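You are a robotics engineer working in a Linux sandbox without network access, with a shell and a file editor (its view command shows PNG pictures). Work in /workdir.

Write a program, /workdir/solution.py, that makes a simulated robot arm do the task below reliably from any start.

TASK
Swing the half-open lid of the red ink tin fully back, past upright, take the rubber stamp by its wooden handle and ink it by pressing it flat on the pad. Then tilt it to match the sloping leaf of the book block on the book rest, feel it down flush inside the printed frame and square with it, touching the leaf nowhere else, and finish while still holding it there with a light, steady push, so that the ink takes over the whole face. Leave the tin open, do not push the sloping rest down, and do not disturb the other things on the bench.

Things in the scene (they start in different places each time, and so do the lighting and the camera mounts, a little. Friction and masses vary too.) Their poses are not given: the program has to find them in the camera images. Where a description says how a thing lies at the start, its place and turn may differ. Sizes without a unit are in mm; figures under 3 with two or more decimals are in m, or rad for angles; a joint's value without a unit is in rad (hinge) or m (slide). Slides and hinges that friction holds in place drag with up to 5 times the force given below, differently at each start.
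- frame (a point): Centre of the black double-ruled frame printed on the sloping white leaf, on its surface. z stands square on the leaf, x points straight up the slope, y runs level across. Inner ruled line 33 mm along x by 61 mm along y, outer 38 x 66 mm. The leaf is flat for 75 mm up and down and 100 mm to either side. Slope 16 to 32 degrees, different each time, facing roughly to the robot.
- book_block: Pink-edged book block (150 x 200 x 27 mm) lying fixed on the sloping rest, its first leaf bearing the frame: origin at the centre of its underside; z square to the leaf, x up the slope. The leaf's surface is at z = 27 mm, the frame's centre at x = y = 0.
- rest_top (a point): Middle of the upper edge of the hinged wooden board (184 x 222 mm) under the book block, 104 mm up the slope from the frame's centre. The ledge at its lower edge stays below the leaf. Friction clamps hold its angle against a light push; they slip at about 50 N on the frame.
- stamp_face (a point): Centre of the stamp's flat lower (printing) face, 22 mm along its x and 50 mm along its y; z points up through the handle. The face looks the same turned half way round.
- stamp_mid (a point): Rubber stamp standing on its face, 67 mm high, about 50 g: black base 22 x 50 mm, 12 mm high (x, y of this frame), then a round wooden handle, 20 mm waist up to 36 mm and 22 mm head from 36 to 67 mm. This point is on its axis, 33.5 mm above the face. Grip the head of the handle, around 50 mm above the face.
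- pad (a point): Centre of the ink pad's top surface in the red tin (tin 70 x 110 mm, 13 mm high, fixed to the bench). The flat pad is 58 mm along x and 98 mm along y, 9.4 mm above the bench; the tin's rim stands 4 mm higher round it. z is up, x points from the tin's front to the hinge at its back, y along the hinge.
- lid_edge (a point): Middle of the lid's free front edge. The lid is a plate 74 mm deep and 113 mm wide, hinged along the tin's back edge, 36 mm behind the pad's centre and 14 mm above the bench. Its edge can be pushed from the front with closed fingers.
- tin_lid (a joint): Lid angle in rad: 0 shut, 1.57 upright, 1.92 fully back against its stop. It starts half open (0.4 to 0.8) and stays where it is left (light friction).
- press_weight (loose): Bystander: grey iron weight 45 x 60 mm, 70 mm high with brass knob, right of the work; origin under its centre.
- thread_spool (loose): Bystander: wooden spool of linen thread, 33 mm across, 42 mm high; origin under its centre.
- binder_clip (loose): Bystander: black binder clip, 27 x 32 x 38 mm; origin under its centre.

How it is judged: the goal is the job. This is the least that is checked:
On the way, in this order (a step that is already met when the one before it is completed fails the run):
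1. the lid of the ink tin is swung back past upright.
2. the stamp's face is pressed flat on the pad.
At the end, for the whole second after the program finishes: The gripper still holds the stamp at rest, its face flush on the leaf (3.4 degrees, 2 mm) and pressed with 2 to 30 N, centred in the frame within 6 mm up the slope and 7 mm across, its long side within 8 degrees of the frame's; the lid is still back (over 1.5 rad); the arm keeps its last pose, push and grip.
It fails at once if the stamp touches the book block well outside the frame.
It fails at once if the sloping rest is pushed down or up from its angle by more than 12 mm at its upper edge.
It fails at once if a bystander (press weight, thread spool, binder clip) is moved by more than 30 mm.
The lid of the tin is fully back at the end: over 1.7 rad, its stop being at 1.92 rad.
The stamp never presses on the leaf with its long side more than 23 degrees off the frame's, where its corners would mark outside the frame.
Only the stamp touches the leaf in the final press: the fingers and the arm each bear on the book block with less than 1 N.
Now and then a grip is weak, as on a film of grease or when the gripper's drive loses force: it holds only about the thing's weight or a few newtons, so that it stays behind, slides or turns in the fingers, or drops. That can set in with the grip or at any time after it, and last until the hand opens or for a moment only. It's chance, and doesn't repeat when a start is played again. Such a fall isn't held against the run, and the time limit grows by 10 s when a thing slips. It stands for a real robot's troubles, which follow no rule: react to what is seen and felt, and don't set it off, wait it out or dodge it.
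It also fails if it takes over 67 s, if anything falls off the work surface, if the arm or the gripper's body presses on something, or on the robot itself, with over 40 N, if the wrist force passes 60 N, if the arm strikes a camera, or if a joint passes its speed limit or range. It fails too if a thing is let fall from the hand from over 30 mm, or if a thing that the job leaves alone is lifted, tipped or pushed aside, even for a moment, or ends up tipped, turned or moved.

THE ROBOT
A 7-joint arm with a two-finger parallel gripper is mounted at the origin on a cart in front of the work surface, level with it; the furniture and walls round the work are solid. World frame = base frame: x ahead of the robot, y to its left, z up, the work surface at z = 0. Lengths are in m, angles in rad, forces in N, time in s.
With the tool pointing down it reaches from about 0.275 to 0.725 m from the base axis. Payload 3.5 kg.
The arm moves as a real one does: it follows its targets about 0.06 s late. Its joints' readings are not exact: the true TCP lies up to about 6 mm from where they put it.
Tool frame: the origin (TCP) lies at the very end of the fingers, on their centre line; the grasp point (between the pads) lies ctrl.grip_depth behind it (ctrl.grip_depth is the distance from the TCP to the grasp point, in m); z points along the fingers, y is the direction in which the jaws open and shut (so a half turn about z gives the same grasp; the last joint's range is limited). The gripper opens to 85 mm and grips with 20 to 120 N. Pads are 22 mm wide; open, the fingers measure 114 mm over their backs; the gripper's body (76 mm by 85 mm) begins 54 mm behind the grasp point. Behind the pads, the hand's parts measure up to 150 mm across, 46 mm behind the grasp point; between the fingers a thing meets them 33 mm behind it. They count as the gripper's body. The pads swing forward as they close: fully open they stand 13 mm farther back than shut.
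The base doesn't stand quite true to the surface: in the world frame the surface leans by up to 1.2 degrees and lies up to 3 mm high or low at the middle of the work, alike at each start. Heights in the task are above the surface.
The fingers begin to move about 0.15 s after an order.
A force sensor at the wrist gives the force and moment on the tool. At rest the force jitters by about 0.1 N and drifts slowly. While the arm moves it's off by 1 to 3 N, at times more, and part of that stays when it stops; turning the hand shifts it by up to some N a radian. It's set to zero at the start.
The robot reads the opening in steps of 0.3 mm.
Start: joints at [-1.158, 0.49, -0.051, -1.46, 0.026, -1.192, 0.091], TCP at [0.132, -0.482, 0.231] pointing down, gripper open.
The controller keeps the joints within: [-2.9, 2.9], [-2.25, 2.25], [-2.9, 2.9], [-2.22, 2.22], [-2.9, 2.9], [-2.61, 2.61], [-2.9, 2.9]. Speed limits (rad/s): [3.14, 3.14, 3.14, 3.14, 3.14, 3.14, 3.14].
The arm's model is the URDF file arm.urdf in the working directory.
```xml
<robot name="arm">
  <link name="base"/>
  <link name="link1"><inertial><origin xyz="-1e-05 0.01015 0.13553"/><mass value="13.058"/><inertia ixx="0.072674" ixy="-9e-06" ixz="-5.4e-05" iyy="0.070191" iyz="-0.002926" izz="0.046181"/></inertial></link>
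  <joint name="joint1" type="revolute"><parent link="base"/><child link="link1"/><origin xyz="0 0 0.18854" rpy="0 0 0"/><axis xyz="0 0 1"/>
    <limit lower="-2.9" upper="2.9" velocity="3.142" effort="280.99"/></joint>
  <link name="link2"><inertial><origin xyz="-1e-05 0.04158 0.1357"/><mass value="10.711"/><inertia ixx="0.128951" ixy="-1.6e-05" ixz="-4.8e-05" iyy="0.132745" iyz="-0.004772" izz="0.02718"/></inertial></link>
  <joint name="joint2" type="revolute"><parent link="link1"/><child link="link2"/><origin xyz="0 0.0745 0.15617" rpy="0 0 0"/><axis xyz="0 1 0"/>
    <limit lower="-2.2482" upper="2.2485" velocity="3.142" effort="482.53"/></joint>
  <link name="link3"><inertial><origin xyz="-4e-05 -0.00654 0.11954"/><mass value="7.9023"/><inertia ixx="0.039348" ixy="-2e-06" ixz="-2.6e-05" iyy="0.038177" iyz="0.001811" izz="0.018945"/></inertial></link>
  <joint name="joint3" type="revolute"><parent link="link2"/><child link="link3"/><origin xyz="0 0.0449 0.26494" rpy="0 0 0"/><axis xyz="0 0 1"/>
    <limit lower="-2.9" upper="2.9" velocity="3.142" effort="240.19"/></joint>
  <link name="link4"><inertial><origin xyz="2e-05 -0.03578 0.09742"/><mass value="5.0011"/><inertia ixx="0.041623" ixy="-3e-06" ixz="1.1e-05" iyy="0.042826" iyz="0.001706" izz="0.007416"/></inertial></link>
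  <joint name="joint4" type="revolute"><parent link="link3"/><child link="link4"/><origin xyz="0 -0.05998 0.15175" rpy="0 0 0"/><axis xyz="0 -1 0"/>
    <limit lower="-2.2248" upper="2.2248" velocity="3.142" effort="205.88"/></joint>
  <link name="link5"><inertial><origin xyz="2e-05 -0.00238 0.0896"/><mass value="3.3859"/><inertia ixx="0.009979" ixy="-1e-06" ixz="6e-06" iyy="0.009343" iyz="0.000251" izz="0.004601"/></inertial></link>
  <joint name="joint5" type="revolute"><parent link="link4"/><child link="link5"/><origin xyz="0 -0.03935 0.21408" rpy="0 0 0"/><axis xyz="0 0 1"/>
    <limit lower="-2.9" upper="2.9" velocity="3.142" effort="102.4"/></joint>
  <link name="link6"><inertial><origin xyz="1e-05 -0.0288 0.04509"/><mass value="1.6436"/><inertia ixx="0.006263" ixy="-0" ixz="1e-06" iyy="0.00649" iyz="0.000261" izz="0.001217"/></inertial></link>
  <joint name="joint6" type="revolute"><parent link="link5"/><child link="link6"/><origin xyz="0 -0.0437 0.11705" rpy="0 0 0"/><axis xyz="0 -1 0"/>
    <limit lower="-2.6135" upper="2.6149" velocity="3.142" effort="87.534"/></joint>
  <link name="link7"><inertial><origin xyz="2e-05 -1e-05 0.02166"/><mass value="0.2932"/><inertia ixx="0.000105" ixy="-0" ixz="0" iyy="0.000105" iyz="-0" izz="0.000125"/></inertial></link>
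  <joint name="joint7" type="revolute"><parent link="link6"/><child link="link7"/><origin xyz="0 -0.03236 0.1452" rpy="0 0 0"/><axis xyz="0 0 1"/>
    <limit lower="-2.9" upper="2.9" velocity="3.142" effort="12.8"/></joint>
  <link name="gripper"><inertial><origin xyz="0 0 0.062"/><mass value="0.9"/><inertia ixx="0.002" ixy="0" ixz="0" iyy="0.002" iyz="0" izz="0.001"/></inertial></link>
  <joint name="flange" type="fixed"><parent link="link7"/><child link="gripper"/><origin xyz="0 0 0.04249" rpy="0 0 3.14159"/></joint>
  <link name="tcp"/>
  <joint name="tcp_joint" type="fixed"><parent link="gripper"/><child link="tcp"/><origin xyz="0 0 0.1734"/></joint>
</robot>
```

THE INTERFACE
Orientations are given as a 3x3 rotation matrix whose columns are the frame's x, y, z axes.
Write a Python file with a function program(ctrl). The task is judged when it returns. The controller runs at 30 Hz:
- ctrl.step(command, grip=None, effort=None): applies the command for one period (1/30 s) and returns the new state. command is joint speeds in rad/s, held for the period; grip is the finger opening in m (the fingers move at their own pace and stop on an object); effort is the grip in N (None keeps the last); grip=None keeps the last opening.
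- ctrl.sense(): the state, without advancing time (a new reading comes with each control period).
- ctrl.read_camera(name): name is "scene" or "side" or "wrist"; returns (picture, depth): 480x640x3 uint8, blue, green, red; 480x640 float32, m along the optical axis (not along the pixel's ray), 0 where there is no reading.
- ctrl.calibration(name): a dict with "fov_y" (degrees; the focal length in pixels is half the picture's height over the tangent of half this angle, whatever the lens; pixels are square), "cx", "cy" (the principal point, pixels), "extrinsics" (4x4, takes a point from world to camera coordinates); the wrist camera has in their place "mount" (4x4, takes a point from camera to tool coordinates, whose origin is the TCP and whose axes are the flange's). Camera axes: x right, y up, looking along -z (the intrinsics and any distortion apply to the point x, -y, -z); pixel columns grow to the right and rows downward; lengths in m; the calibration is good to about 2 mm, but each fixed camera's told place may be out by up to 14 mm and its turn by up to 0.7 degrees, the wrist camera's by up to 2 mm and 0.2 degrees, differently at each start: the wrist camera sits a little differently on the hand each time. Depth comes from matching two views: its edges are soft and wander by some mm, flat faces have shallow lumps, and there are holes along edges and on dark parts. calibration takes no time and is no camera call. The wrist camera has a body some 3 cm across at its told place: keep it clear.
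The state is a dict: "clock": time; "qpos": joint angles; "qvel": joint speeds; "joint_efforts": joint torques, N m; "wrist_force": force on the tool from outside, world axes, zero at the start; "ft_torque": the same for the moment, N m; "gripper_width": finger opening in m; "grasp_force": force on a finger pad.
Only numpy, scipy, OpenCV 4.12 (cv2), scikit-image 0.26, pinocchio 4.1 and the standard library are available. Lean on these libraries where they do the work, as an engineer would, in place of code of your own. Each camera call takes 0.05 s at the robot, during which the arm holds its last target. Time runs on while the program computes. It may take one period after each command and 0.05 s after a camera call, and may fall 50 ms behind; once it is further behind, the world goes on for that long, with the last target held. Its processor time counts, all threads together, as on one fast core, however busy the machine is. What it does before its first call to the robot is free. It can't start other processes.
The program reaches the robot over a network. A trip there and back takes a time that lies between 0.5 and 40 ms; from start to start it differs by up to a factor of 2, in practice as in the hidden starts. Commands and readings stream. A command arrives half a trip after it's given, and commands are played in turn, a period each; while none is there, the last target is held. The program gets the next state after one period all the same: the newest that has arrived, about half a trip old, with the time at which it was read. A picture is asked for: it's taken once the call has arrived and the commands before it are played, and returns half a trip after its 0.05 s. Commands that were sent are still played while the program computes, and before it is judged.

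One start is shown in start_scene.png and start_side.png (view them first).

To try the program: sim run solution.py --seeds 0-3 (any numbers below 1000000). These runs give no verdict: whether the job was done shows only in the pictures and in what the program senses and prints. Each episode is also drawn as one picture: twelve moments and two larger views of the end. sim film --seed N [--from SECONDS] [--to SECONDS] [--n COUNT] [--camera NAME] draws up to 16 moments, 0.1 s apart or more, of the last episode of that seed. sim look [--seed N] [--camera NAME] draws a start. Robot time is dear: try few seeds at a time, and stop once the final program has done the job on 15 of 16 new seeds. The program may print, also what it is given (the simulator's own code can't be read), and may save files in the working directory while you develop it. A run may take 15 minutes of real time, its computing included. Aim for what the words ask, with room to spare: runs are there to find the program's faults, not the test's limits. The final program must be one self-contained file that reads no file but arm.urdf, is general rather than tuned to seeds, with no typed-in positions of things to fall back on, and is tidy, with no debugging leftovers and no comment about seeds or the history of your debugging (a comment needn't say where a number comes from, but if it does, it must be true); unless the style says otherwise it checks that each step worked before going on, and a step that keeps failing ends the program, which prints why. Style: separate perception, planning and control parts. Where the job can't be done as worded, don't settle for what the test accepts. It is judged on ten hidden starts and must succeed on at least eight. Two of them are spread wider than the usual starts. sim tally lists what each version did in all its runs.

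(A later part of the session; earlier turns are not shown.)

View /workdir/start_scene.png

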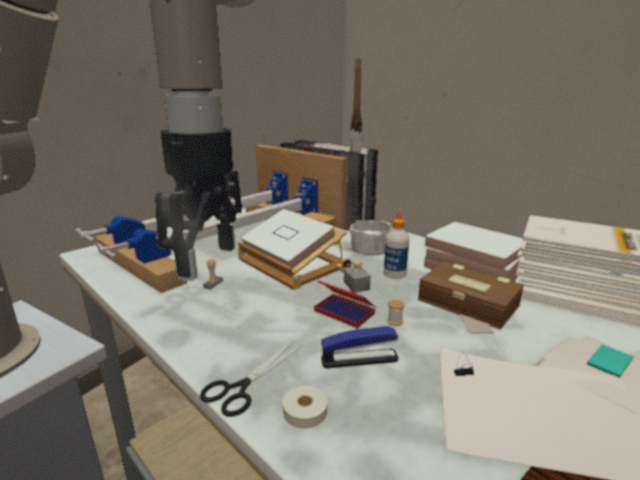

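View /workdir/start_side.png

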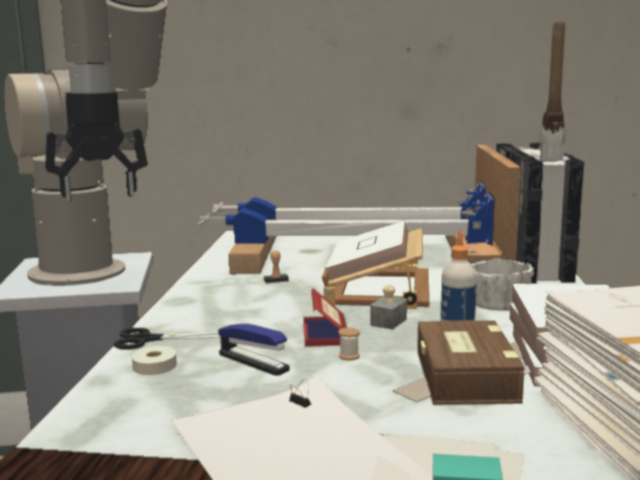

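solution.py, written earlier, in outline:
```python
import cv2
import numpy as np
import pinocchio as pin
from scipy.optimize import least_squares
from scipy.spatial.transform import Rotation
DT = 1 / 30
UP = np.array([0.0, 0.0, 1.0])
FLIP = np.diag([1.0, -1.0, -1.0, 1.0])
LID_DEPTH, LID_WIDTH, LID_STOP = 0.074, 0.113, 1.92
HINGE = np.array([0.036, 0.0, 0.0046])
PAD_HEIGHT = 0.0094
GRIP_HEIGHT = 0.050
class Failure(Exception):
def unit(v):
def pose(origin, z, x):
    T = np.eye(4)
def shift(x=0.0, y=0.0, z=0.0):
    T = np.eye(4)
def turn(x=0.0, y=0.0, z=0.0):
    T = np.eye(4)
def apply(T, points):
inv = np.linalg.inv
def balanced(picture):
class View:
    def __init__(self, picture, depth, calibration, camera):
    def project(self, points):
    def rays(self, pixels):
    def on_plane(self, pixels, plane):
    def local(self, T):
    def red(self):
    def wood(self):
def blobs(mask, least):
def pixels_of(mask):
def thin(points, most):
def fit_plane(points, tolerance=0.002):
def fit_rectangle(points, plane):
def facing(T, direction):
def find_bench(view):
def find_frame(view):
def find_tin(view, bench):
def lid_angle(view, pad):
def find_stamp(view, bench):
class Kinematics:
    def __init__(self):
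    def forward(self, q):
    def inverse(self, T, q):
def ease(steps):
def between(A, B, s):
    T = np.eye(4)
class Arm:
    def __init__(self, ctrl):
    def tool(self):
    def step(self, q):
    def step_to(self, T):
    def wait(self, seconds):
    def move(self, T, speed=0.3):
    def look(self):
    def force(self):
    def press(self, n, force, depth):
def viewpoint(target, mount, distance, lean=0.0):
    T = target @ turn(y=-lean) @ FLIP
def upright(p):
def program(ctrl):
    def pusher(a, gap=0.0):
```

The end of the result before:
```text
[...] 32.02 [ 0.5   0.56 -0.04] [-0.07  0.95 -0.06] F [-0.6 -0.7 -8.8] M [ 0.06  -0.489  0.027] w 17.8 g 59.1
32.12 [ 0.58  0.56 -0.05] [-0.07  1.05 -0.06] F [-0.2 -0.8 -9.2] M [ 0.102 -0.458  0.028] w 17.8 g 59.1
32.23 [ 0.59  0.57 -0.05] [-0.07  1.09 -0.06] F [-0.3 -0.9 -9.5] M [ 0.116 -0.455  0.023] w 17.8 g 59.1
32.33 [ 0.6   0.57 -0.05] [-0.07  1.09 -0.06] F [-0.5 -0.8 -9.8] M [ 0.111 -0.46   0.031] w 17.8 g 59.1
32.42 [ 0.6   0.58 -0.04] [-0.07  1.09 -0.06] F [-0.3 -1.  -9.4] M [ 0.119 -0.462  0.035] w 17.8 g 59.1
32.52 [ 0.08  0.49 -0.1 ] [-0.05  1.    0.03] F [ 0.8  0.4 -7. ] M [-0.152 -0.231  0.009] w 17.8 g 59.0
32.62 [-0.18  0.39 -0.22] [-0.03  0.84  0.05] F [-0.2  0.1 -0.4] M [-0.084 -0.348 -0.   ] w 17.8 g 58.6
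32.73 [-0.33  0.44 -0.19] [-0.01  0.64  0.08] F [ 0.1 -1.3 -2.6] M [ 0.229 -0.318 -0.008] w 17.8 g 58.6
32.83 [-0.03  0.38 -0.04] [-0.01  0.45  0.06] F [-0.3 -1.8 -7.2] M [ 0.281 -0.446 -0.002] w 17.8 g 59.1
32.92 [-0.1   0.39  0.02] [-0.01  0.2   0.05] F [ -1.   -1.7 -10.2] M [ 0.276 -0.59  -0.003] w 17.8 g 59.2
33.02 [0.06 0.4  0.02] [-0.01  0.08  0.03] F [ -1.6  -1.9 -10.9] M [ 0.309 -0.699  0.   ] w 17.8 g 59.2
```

```bash
cd /workdir; cat > dev/j.py <<'E'
import sys;sys.path.insert(0,'.')
from solution import *
import pickle
np.set_printoptions(precision=2,suppress=True,linewidth=200,floatmode='fixed')
log,pics=pickle.load(open(sys.argv[1],'rb'));K=Kinematics()
a,b,st=float(sys.argv[2]),float(sys.argv[3]),int(sys.argv[4])
q0=np.array([-1.158, 0.49, -0.051, -1.46, 0.026, -1.192, 0.091])
Q=q0+np.cumsum([l[0] for l in log],0)/30;r=None
for (v,g,s),q in list(zip(log,Q))[::st]:
    if a<=s['clock']<=b:
        T=K.forward(s['qpos']);C=K.forward(q)
        if r is None:r=s['qpos']
        tg=pin.computeGeneralizedGravity(K.model,K.data,s['qpos'])
        print('%.2f'%s['clock'],'err',(q-s['qpos'])[:6]*1e3,'dq',(s['qpos']-r)[[1,3,5]]*1e3,'tau',(s['joint_efforts']-tg)[:6],'dz %.2f'%((inv(T)@C)[2,3]*1e3),'Fz %.1f'%(T[:3,2]@s['wrist_force']))
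E
f=data/r_6085584.pkl; python3 dev/j.py $f 0 0.2 2;python3 dev/j.py $f 13.5 15.2 2;echo; python3 dev/j.py $f 17.2 21 3;echo;  python3 dev/j.py $f 23.6 27.6 2; python3 dev/j.py $f 32.8 34 2
```

```text
0.02 err [-0.26  0.02 -1.97  6.59 -0.70  0.28] dq [0.00 0.00 0.00] tau [  0.68 -11.18  -0.22   0.71   0.03   0.00] dz -2.25 Fz 0.1
0.08 err [ 1.07 -0.87 -1.91  6.12 -0.64  0.20] dq [-0.02 -0.01  0.01] tau [  2.53 -12.33  -0.20   0.40   0.04  -0.01] dz -2.53 Fz 0.1
0.15 err [ 5.41 -3.73 -1.76  4.56 -0.46 -0.08] dq [-0.30 -0.10 -0.00] tau [  9.82 -17.92  -1.13   1.60  -0.14  -0.16] dz -3.44 Fz 0.1
13.55 err [-0.77  7.61 -1.08 -1.93 -0.42 12.36] dq [0.00 0.00 0.00] tau [ 2.18 -3.61 -4.83 -2.81 -2.17  0.55] dz 4.02 Fz 0.2
13.62 err [-0.80  1.96 -1.17 -0.80 -0.07  5.99] dq [ 9.26 -1.85 10.77] tau [ 1.72 -7.33 -5.66 -2.78 -2.19  0.39] dz 1.01 Fz 0.8
13.68 err [-0.81 -1.59 -1.08 -0.12  0.18  1.40] dq [13.43 -2.64 16.11] tau [ 1.35 -5.25 -5.38 -3.06 -2.18  0.55] dz -0.87 Fz 0.8
13.75 err [-0.88 -1.56 -0.53 -0.18  0.32  0.26] dq [13.40 -2.59 17.25] tau [ 0.92 -5.91 -4.37 -3.51 -2.16  1.14] dz -0.77 Fz -0.2
13.82 err [-0.86 -1.43 -0.14 -0.29  0.43  0.23] dq [13.27 -2.47 17.28] tau [  0.40 -10.91  -3.67  -3.77  -2.01   1.13] dz -0.63 Fz 0.1
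13.97 err [-0.90 -1.01 -0.18 -0.17  0.41  0.26] dq [12.85 -2.59 17.25] tau [ -0.80 -10.77  -3.72  -4.28  -1.92   1.11] dz -0.45 Fz 0.0
14.04 err [-0.85 -0.57 -0.14 -0.22  0.43  0.24] dq [12.41 -2.55 17.27] tau [ -1.30 -10.76  -3.60  -4.50  -1.87   1.10] dz -0.23 Fz -0.2
14.11 err [-0.91 -0.27 -0.19 -0.22  0.40  0.24] dq [12.11 -2.55 17.27] tau [ -1.82 -10.48  -3.46  -4.76  -1.82   1.07] dz -0.08 Fz -0.1
14.18 err [-0.86 -0.13 -0.16 -0.20  0.42  0.26] dq [11.97 -2.57 17.25] tau [ -2.35 -10.90  -3.34  -5.00  -1.78   1.06] dz -0.02 Fz 0.2
14.24 err [-0.88 -0.05 -0.16 -0.20  0.42  0.26] dq [11.89 -2.57 17.26] tau [ -2.84 -10.99  -3.21  -5.24  -1.72   1.05] dz 0.02 Fz 0.1
14.31 err [-0.89 -0.02 -0.17 -0.22  0.42  0.24] dq [11.86 -2.55 17.27] tau [ -3.37 -11.11  -3.09  -5.47  -1.69   1.04] dz 0.04 Fz 0.1
14.38 err [-0.86  0.01 -0.15 -0.16  0.41  0.30] dq [11.84 -2.60 17.21] tau [ -3.86 -10.93  -2.96  -5.69  -1.62   1.00] dz 0.05 Fz -0.3
14.44 err [-0.96  0.07 -0.19  0.11  0.40  0.25] dq [11.77 -2.87 17.26] tau [ -4.41 -11.13  -2.85  -4.36  -1.59   1.01] dz 0.01 Fz 0.3
14.51 err [-0.89  0.09 -0.19  0.25  0.38  0.28] dq [11.75 -3.01 17.23] tau [ -4.98 -10.94  -2.77  -4.43  -1.55   1.00] dz -0.01 Fz -0.3
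14.57 err [-0.93  0.11 -0.21  0.26  0.38  0.24] dq [11.73 -3.02 17.27] tau [ -5.51 -10.97  -2.67  -4.48  -1.53   1.00] dz 0.00 Fz -0.1
14.64 err [-0.85  0.10 -0.22  0.26  0.38  0.26] dq [11.74 -3.02 17.25] tau [ -4.58 -11.00  -2.59  -4.48  -1.49   1.01] dz -0.00 Fz -0.3
14.71 err [-0.63  0.15 -0.21  0.26  0.36  0.33] dq [11.69 -3.02 17.18] tau [ -4.32 -11.00  -2.52  -4.49  -1.47   0.99] dz 0.02 Fz -0.8
14.78 err [-0.52  0.14 -0.24  0.24  0.33  0.32] dq [11.70 -3.01 17.19] tau [ -4.49 -11.00  -2.46  -4.49  -1.46   1.01] dz 0.01 Fz -1.0
14.84 err [-0.49  0.14 -0.24  0.25  0.33  0.34] dq [11.70 -3.02 17.17] tau [ -4.60 -11.00  -2.41  -4.49  -1.44   1.00] dz 0.01 Fz -1.5
14.91 err [-0.45  0.15 -0.23  0.25  0.34  0.34] dq [11.69 -3.02 17.17] tau [ -4.60 -11.00  -2.36  -4.49  -1.43   1.00] dz 0.01 Fz -1.5
15.06 err [-0.42 -1.51 -0.24  0.61  0.42 -1.69] dq [11.67 -3.03 17.17] tau [ -4.64 -12.37  -2.26  -4.39  -1.40   0.87] dz -0.88 Fz -1.3
15.12 err [ -0.30 -10.96  -0.23   2.87   1.18 -13.65] dq [11.41 -3.13 17.23] tau [ -4.40 -29.67  -2.14  -1.76  -1.09  -3.01] dz -5.97 Fz 1.0
15.19 err [  0.17 -26.78  -0.25   8.49   2.50 -31.68] dq [ 6.59 -3.46  9.22] tau [ -2.74 -59.20  -1.89   8.63   0.20  -5.18] dz -14.93 Fz 2.9

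17.27 err [-0.90  3.61 -3.96  0.67 -1.41  9.54] dq [0.00 0.00 0.00] tau [  1.10 -30.42  -6.67   3.41  -2.52  -1.06] dz 1.38 Fz 2.8
17.38 err [-1.15 -2.87 -3.10  1.77 -0.50  0.93] dq [ 6.68 -1.17  8.88] tau [  0.47 -20.78  -6.09   2.91  -2.36   0.71] dz -2.61 Fz 2.1
17.48 err [-0.98  0.01 -0.96  1.37  0.22  0.98] dq [ 3.80 -0.77  8.82] tau [-0.68 -6.72 -3.05  4.64 -1.94  1.19] dz -0.47 Fz 0.5
17.67 err [-1.04  0.72 -0.74  0.90  0.16  0.86] dq [ 3.09 -0.29  8.95] tau [ -2.81 -10.95  -4.80   5.12  -2.09   1.49] dz 0.11 Fz 0.7
17.77 err [-1.14  0.86 -0.74  0.46  0.18  0.45] dq [2.95 0.14 9.35] tau [ -3.83 -10.94  -5.35   4.85  -2.15   1.33] dz 0.32 Fz 0.6
17.87 err [-1.09  0.79 -0.67  0.35  0.17  0.45] dq [3.02 0.26 9.35] tau [ -5.06 -10.94  -4.92   5.21  -2.24   1.41] dz 0.31 Fz 0.5
17.97 err [-0.87  0.82 -0.23  0.25  0.17  0.43] dq [2.99 0.35 9.37] tau [ -4.00 -10.95  -4.20   5.05  -2.31   1.48] dz 0.41 Fz 0.5
18.07 err [-0.56  1.98 -0.19 -0.20  0.09  1.74] dq [2.99 0.38 9.64] tau [-3.72 -3.96 -4.27  4.48 -2.42  1.69] dz 1.22 Fz 0.4
18.17 err [-0.51  3.12 -0.23 -0.60  0.06  1.51] dq [ 3.01  0.38 11.45] tau [-3.96  9.10 -4.20  3.01 -2.61  1.32] dz 2.00 Fz 0.4
18.27 err [-0.48  4.01 -0.21 -1.13  0.28  1.54] dq [ 3.28  0.50 12.99] tau [-4.01 14.97 -4.09  1.10 -2.06  1.41] dz 2.69 Fz 0.3
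18.37 err [-0.42  2.99 -0.26 -1.39  0.47  1.57] dq [ 5.48  0.36 14.53] tau [-3.92 11.48 -4.00 -1.32 -1.98  1.41] dz 2.15 Fz 0.4
18.47 err [-0.40  1.97 -0.28 -1.82  0.41  1.55] dq [ 7.66  0.39 16.12] tau [-3.89 10.48 -3.97 -4.12 -1.96  1.38] dz 1.66 Fz 0.2
18.57 err [-0.40  1.51 -0.28 -2.01  0.36  1.50] dq [ 9.30  0.18 17.73] tau [-3.92 10.96 -3.94 -5.31 -1.98  1.35] dz 1.43 Fz 0.1
18.67 err [-0.41  1.26 -0.28 -1.12  0.28  1.57] dq [10.72 -1.09 19.22] tau [-3.98 11.16 -3.93 -4.31 -2.04  1.41] dz 1.04 Fz 0.6
18.77 err [-0.41  1.15 -0.29 -0.71  0.23  1.54] dq [12.02 -1.89 20.81] tau [-4.05 11.22 -3.94 -4.44 -2.13  1.39] dz 0.85 Fz 0.4
18.87 err [-0.43  1.09 -0.31 -0.56  0.16  1.52] dq [13.25 -2.41 22.39] tau [-4.14 11.35 -3.95 -4.59 -2.26  1.39] dz 0.77 Fz 0.2
18.97 err [-0.45  1.07 -0.32 -0.43  0.09  1.54] dq [14.45 -2.92 23.92] tau [-4.24 11.37 -3.97 -4.56 -2.43  1.39] dz 0.72 Fz 0.5
19.07 err [-0.46  1.06 -0.31 -0.33  0.02  1.52] dq [15.66 -3.39 25.49] tau [-4.39 11.36 -4.02 -4.56 -2.64  1.40] dz 0.68 Fz 0.5
19.17 err [-0.69  1.06 -0.24 -0.48  0.21  1.55] dq [16.17 -3.40 26.14] tau [-4.62 13.79 -4.03 -5.33 -2.18  2.05] dz 0.75 Fz -8.5
19.27 err [-0.68  1.02 -0.27 -0.50  0.40  1.47] dq [16.24 -3.38 26.26] tau [-4.60 14.74 -4.03 -5.48 -2.18  2.29] dz 0.74 Fz -8.9
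19.37 err [-0.73  1.06 -0.28 -0.51  0.39  1.46] dq [16.22 -3.38 26.29] tau [-4.60 14.67 -4.03 -5.49 -2.17  2.30] dz 0.76 Fz -8.9
19.47 err [-0.70  1.08 -0.26 -0.53  0.40  1.48] dq [16.22 -3.36 26.31] tau [-4.60 14.80 -4.02 -5.51 -2.19  2.33] dz 0.78 Fz -9.0
19.57 err [-0.70  1.10 -0.27 -0.52  0.38  1.50] dq [16.22 -3.38 26.31] tau [-4.61 14.90 -4.03 -5.52 -2.18  2.36] dz 0.79 Fz -9.1
19.67 err [-0.69  1.11 -0.27 -0.51  0.40  1.52] dq [16.23 -3.40 26.31] tau [-4.61 15.01 -4.03 -5.54 -2.19  2.39] dz 0.79 Fz -8.9
19.77 err [-0.70  1.14 -0.25 -0.54  0.38  1.56] dq [16.22 -3.37 26.30] tau [-4.61 15.16 -4.03 -5.56 -2.19  2.42] dz 0.82 Fz -8.7
19.87 err [-0.69  1.16 -0.26 -0.54  0.39  1.58] dq [16.22 -3.38 26.31] tau [-4.61 15.32 -4.03 -5.57 -2.19  2.46] dz 0.83 Fz -8.9
19.97 err [-0.71  1.16 -0.28 -0.54  0.39  1.62] dq [16.24 -3.39 26.30] tau [-4.61 15.48 -4.03 -5.59 -2.19  2.49] dz 0.83 Fz -9.0
20.07 err [-0.69  1.18 -0.26 -0.56  0.38  1.63] dq [16.24 -3.37 26.31] tau [-4.61 15.61 -4.03 -5.61 -2.19  2.52] dz 0.85 Fz -9.1
20.17 err [-0.69  1.23 -0.26 -0.54  0.39  1.67] dq [16.21 -3.39 26.30] tau [-4.61 15.72 -4.03 -5.63 -2.19  2.55] dz 0.87 Fz -8.8
20.27 err [-0.69  1.24 -0.29 -0.58  0.39  1.66] dq [16.22 -3.37 26.34] tau [-4.62 15.89 -4.03 -5.65 -2.19  2.59] dz 0.88 Fz -8.9
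20.37 err [-0.69  1.25 -0.28 -0.58  0.40  1.74] dq [16.23 -3.37 26.29] tau [-4.62 16.05 -4.04 -5.67 -2.20  2.63] dz 0.90 Fz -9.0
20.47 err [-0.68  1.27 -0.25 -0.56  0.38  1.74] dq [16.23 -3.40 26.31] tau [-4.62 16.19 -4.03 -5.69 -2.20  2.66] dz 0.91 Fz -9.0
20.57 err [-0.68  1.30 -0.25 -0.58  0.36  1.67] dq [16.22 -3.39 26.41] tau [-4.62 16.32 -4.03 -5.71 -2.20  2.35] dz 0.92 Fz -9.3
20.67 err [-0.71  1.30 -0.25 -0.56  0.37  1.57] dq [16.23 -3.40 26.51] tau [-4.62 16.36 -4.03 -5.72 -2.20  2.38] dz 0.92 Fz -9.1
20.77 err [-0.71  1.32 -0.28 -0.57  0.37  1.56] dq [16.20 -3.39 26.52] tau [-4.61 16.35 -4.04 -5.72 -2.20  2.38] dz 0.93 Fz -9.5
20.95 err [-0.66 -2.63 -0.23  0.65  0.54 -3.58] dq [16.21 -3.40 26.47] tau [-4.57  7.98 -4.01 -4.95 -2.16  1.44] dz -1.73 Fz -9.3

23.61 err [ 0.71 -0.50 -0.04  1.12  1.24  3.17] dq [0.00 0.00 0.00] tau [  5.18 -13.61   3.22   5.30   1.94   0.60] dz -0.35 Fz 1.1
23.68 err [ 0.21 -3.30 -0.21  0.25  0.86  0.44] dq [2.92 0.89 2.83] tau [ 5.26 -7.26  3.75  5.20  1.99  0.92] dz -1.66 Fz 0.8
23.74 err [-0.17 -2.31  0.06 -0.30  0.85  0.15] dq [1.93 1.44 3.12] tau [  4.93 -12.26   3.94   4.78   2.18   1.23] dz -1.06 Fz -0.0
23.81 err [-0.31 -2.09 -0.11 -0.05  0.76  0.29] dq [1.70 1.19 2.98] tau [  5.08 -11.96   4.18   4.47   2.38   1.20] dz -1.02 Fz 0.6
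23.96 err [-0.43 -0.56 -0.02 -0.20  0.53  0.23] dq [0.18 1.34 3.04] tau [  5.15 -10.29   4.75   3.93   2.09   1.16] dz -0.25 Fz 0.7
24.02 err [-0.44 -0.28  0.00 -0.22  0.26  0.24] dq [-0.10  1.36  3.03] tau [  5.18 -10.69   5.00   3.69   2.03   1.14] dz -0.12 Fz 0.5
24.09 err [-0.43 -0.15 -0.02 -0.21  0.25  0.23] dq [-0.24  1.35  3.03] tau [  5.23 -10.89   5.26   3.43   2.02   1.10] dz -0.05 Fz 0.4
24.16 err [-0.42 -0.06 -0.01 -0.24  0.26  0.25] dq [-0.32  1.38  3.02] tau [  5.22 -11.10   5.50   3.18   2.03   1.08] dz -0.01 Fz 0.3
24.23 err [-0.43 -0.02 -0.02 -0.21  0.25  0.23] dq [-0.37  1.35  3.03] tau [  5.22 -11.07   5.77   2.94   2.03   1.06] dz 0.01 Fz 0.3
24.29 err [-0.44  0.02 -0.01 -0.23  0.25  0.26] dq [-0.41  1.37  3.01] tau [  5.22 -11.14   6.02   2.69   2.03   1.03] dz 0.03 Fz 0.4
24.36 err [-0.38  1.17 -0.03 -0.03  0.34  1.16] dq [-0.44  1.35  3.04] tau [ 5.30 -7.92  5.36  2.61  2.06  1.24] dz 0.57 Fz 0.5
24.43 err [-0.36  2.26 -0.32  0.18  0.41  1.88] dq [-0.40  1.34  3.25] tau [5.54 3.13 4.71 3.05 2.16 1.78] dz 1.03 Fz 0.6
24.49 err [-0.35  3.40 -0.48  0.34  0.49  1.59] dq [-0.43  1.36  4.48] tau [ 5.68 13.75  4.57  3.58  2.29  1.41] dz 1.55 Fz 0.6
24.56 err [-0.26  4.22 -0.34  0.44  0.61  1.47] dq [-0.13  1.46  5.53] tau [ 5.88 15.64  4.70  4.20  2.47  1.41] dz 1.97 Fz 0.2
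24.62 err [-0.29  3.76 -0.37  0.74  0.64  1.49] dq [1.46 1.35 6.43] tau [ 6.12 13.13  4.75  4.95  2.67  1.45] dz 1.69 Fz 0.6
24.69 err [-0.18  2.99 -0.32  0.91  0.30  1.50] dq [3.34 1.39 7.35] tau [ 6.39 10.94  4.78  5.93  1.97  1.49] dz 1.29 Fz 0.6
24.76 err [-0.19  2.35 -0.29  1.09  0.24  1.51] dq [5.10 1.40 8.26] tau [ 5.74 10.60  4.87  6.05  2.08  1.49] dz 0.95 Fz 0.7
24.82 err [-0.33  1.97 -0.28  0.71  0.33  1.47] dq [6.61 1.99 9.22] tau [ 5.29 10.52  4.99  5.23  2.16  1.49] dz 0.81 Fz 0.5
24.89 err [-0.50  1.77 -0.25  0.41  0.42  1.39] dq [ 7.93  2.49 10.22] tau [ 5.00 11.28  5.12  4.96  2.26  1.44] dz 0.76 Fz 0.3
24.96 err [-0.48  1.66 -0.18  0.39  0.50  1.42] dq [ 9.17  2.71 11.12] tau [ 5.23 11.32  5.30  5.18  2.39  1.48] dz 0.72 Fz 0.4
25.02 err [-0.46  1.57 -0.15  0.38  0.58  1.43] dq [10.38  2.92 12.03] tau [ 5.24 11.36  5.51  5.29  2.56  1.48] dz 0.69 Fz 0.3
25.09 err [-0.45  1.51 -0.11  0.40  0.60  1.41] dq [11.56  3.12 12.97] tau [ 5.23 11.34  5.77  5.30  2.44  1.47] dz 0.67 Fz 0.3
25.16 err [-0.41  1.49 -0.08  0.39  0.18  1.41] dq [12.71  3.34 13.88] tau [ 5.29 11.41  6.05  5.25  1.98  1.47] dz 0.65 Fz 0.4
25.23 err [-0.37  1.47 -0.17  0.37  0.24  1.42] dq [13.86  3.57 14.79] tau [ 5.38 11.44  5.02  5.27  2.08  1.47] dz 0.63 Fz 0.2
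25.29 err [-0.40  1.44 -0.44  0.36  0.31  1.39] dq [15.01  3.79 15.72] tau [ 5.53 11.39  4.63  5.24  2.16  1.47] dz 0.58 Fz 0.2
25.36 err [-0.31  1.44 -0.46  0.35  0.40  1.38] dq [16.14  4.02 16.65] tau [ 5.64 11.39  4.68  5.25  2.24  1.48] dz 0.58 Fz 0.3
25.43 err [-0.50  1.61 -0.31  0.05  0.42  1.65] dq [16.58  4.44 16.88] tau [ 4.94 15.22  4.70  4.86  2.35  2.14] dz 0.73 Fz -9.5
25.49 err [-0.62  1.18 -0.16 -0.35  0.40  1.41] dq [16.92  4.83 17.04] tau [ 4.46 15.14  4.71  4.14  2.41  2.30] dz 0.60 Fz -14.9
25.56 err [-0.67  0.93 -0.16 -0.47  0.42  1.21] dq [16.96  4.90 17.08] tau [ 4.55 13.47  4.69  4.20  2.38  2.23] dz 0.49 Fz -14.3
25.62 err [-0.68  0.75 -0.18 -0.51  0.42  1.04] dq [16.94  4.91 17.08] tau [ 4.63 11.68  4.66  4.08  2.38  2.03] dz 0.40 Fz -14.3
25.69 err [-0.68  0.55 -0.18 -0.56  0.42  0.89] dq [16.93  4.92 17.07] tau [ 4.60 10.26  4.63  3.96  2.35  1.82] dz 0.31 Fz -14.3
25.76 err [-0.70  0.35 -0.19 -0.60  0.39  0.72] dq [16.93  4.92 17.08] tau [4.57 8.87 4.61 3.85 2.33 1.63] dz 0.22 Fz -14.5
25.82 err [-0.70  0.17 -0.20 -0.63  0.38  0.57] dq [16.92  4.91 17.06] tau [4.54 7.47 4.58 3.74 2.31 1.42] dz 0.13 Fz -14.4
25.89 err [-0.71 -0.03 -0.21 -0.66  0.37  0.41] dq [16.92  4.90 17.06] tau [4.52 6.12 4.56 3.63 2.29 1.22] dz 0.03 Fz -14.4
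25.96 err [-0.72 -0.25 -0.20 -0.71  0.34  0.25] dq [16.94  4.91 17.07] tau [4.50 4.75 4.53 3.51 2.28 1.02] dz -0.07 Fz -14.3
26.02 err [-0.73 -0.44 -0.21 -0.73  0.34  0.09] dq [16.94  4.89 17.06] tau [4.47 3.40 4.51 3.40 2.26 0.82] dz -0.17 Fz -14.3
26.09 err [-0.72 -0.63 -0.23 -0.79  0.33 -0.07] dq [16.93  4.92 17.06] tau [4.44 2.02 4.49 3.27 2.24 0.61] dz -0.25 Fz -14.5
26.16 err [-0.73 -0.84 -0.24 -0.83  0.30 -0.23] dq [16.93  4.91 17.06] tau [4.41 0.67 4.45 3.17 2.21 0.42] dz -0.35 Fz -14.3
26.23 err [-0.76 -1.04 -0.24 -0.85  0.29 -0.40] dq [16.94  4.90 17.07] tau [ 4.40 -0.72  4.43  3.06  2.19  0.22] dz -0.45 Fz -14.5
26.29 err [-0.77 -1.24 -0.27 -0.92  0.30 -0.56] dq [16.93  4.93 17.07] tau [ 4.37 -2.09  4.41  2.95  2.18  0.02] dz -0.54 Fz -14.4
26.36 err [-0.76 -1.43 -0.25 -0.95  0.27 -0.73] dq [16.92  4.92 17.08] tau [ 4.34 -3.47  4.39  2.84  2.16 -0.19] dz -0.63 Fz -14.2
26.43 err [-0.76 -1.64 -0.25 -0.99  0.23 -0.87] dq [16.94  4.93 17.06] tau [ 4.32 -4.82  4.37  2.73  2.13 -0.39] dz -0.73 Fz -14.4
26.49 err [-0.78 -1.82 -0.26 -1.01  0.23 -1.05] dq [16.91  4.91 17.07] tau [ 4.29 -6.20  4.34  2.61  2.12 -0.59] dz -0.81 Fz -14.3
26.56 err [-0.77 -2.04 -0.27 -1.07  0.22 -1.20] dq [16.94  4.93 17.06] tau [ 4.26 -7.59  4.31  2.50  2.10 -0.80] dz -0.91 Fz -14.3
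26.62 err [-0.75 -2.16 -0.31 -1.05  0.23 -1.13] dq [16.88  4.87 16.85] tau [ 4.24 -5.66  4.29  2.40  2.07 -0.49] dz -0.98 Fz -11.7
26.69 err [-0.74 -2.11 -0.35 -1.01  0.23 -1.16] dq [16.77  4.83 16.82] tau [ 4.22 -6.30  4.27  2.31  2.07 -0.67] dz -0.97 Fz -10.2
26.76 err [-0.72 -2.11 -0.37 -1.02  0.21 -1.18] dq [16.76  4.83 16.83] tau [ 4.22 -6.69  4.27  2.30  2.05 -0.68] dz -0.97 Fz -9.6
26.82 err [-0.72 -2.11 -0.35 -1.00  0.22 -1.13] dq [16.76  4.82 16.79] tau [ 4.24 -6.58  4.27  2.30  2.06 -0.68] dz -0.97 Fz -9.5
26.89 err [-0.75 -2.09 -0.34 -0.99  0.23 -1.12] dq [16.75  4.80 16.78] tau [ 4.24 -6.51  4.28  2.30  2.05 -0.68] dz -0.96 Fz -9.7
26.96 err [-2.30 -2.00  0.23  0.02  2.91 -2.53] dq [16.75  4.83 16.79] tau [ 4.23 -6.44  4.27  2.31  2.05 -0.66] dz -0.96 Fz -9.6
27.02 err [-5.26 -1.83  1.43  1.98  7.19 -4.97] dq [16.75  4.93 16.43] tau [-8.05 -5.09  7.48  6.60  3.62 -1.52] dz -0.96 Fz -8.6
27.09 err [-6.02 -1.67  1.95  2.57  7.18 -5.12] dq [16.85  6.36 13.91] tau [-4.85 -3.47  7.11  5.67  2.54 -1.13] dz -0.93 Fz -7.7
27.16 err [-5.96 -1.46  1.79  2.33  6.64 -4.82] dq [16.93  8.53 11.09] tau [-3.85 -1.38  6.45  4.66  2.48 -1.07] dz -0.84 Fz -5.6
27.23 err [-5.70 -1.15  1.53  2.13  6.19 -4.50] dq [17.00 10.53  8.48] tau [-4.04 -0.54  6.32  4.77  2.49 -1.23] dz -0.71 Fz -4.7
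27.29 err [-5.13 -0.80  1.19  2.00  5.49 -3.76] dq [17.05 12.31  5.72] tau [-3.94 -0.59  5.98  4.91  2.38 -1.13] dz -0.58 Fz -4.0
27.36 err [-4.39 -0.40  0.80  1.84  4.69 -2.97] dq [17.06 13.92  3.20] tau [-3.73  0.14  5.69  4.92  2.27 -1.10] dz -0.42 Fz -3.8
27.43 err [-3.62 -0.01  0.48  1.58  3.90 -2.26] dq [17.07 15.40  1.08] tau [-3.78  1.49  5.47  4.85  2.19 -1.08] dz -0.23 Fz -3.7
27.49 err [-2.86  0.36  0.21  1.28  3.07 -1.58] dq [17.07 16.67 -0.67] tau [-3.82  3.36  5.32  4.83  2.11 -1.01] dz -0.03 Fz -3.7
27.56 err [-2.17  0.68 -0.01  0.99  2.21 -0.95] dq [17.09 17.65 -1.99] tau [-3.90  5.73  5.17  4.85  2.03 -0.97] dz 0.14 Fz -3.6
32.83 err [ 0.77  2.28 -0.45  3.65 -2.63 -4.82] dq [0.00 0.00 0.00] tau [ 4.70 14.71  4.61  4.59 -2.22 -1.26] dz 0.45 Fz -7.2
32.89 err [ 0.80  2.32 -0.44  3.71 -2.58 -4.81] dq [ 1.20  3.24 -4.68] tau [ 4.91 15.40  4.21  4.75 -2.17 -0.98] dz 0.46 Fz -9.8
32.96 err [ 0.28  1.16 -0.37  0.53 -0.33 -0.13] dq [ 2.35  6.42 -9.36] tau [ 4.54 13.36  3.93  2.62 -1.66 -0.11] dz 0.43 Fz -10.6
33.02 err [ 0.13  0.65 -0.37 -0.98  0.44  1.61] dq [  2.86   7.92 -11.10] tau [ 4.94 13.86  3.98  2.41 -1.76 -0.19] dz 0.43 Fz -10.9
```

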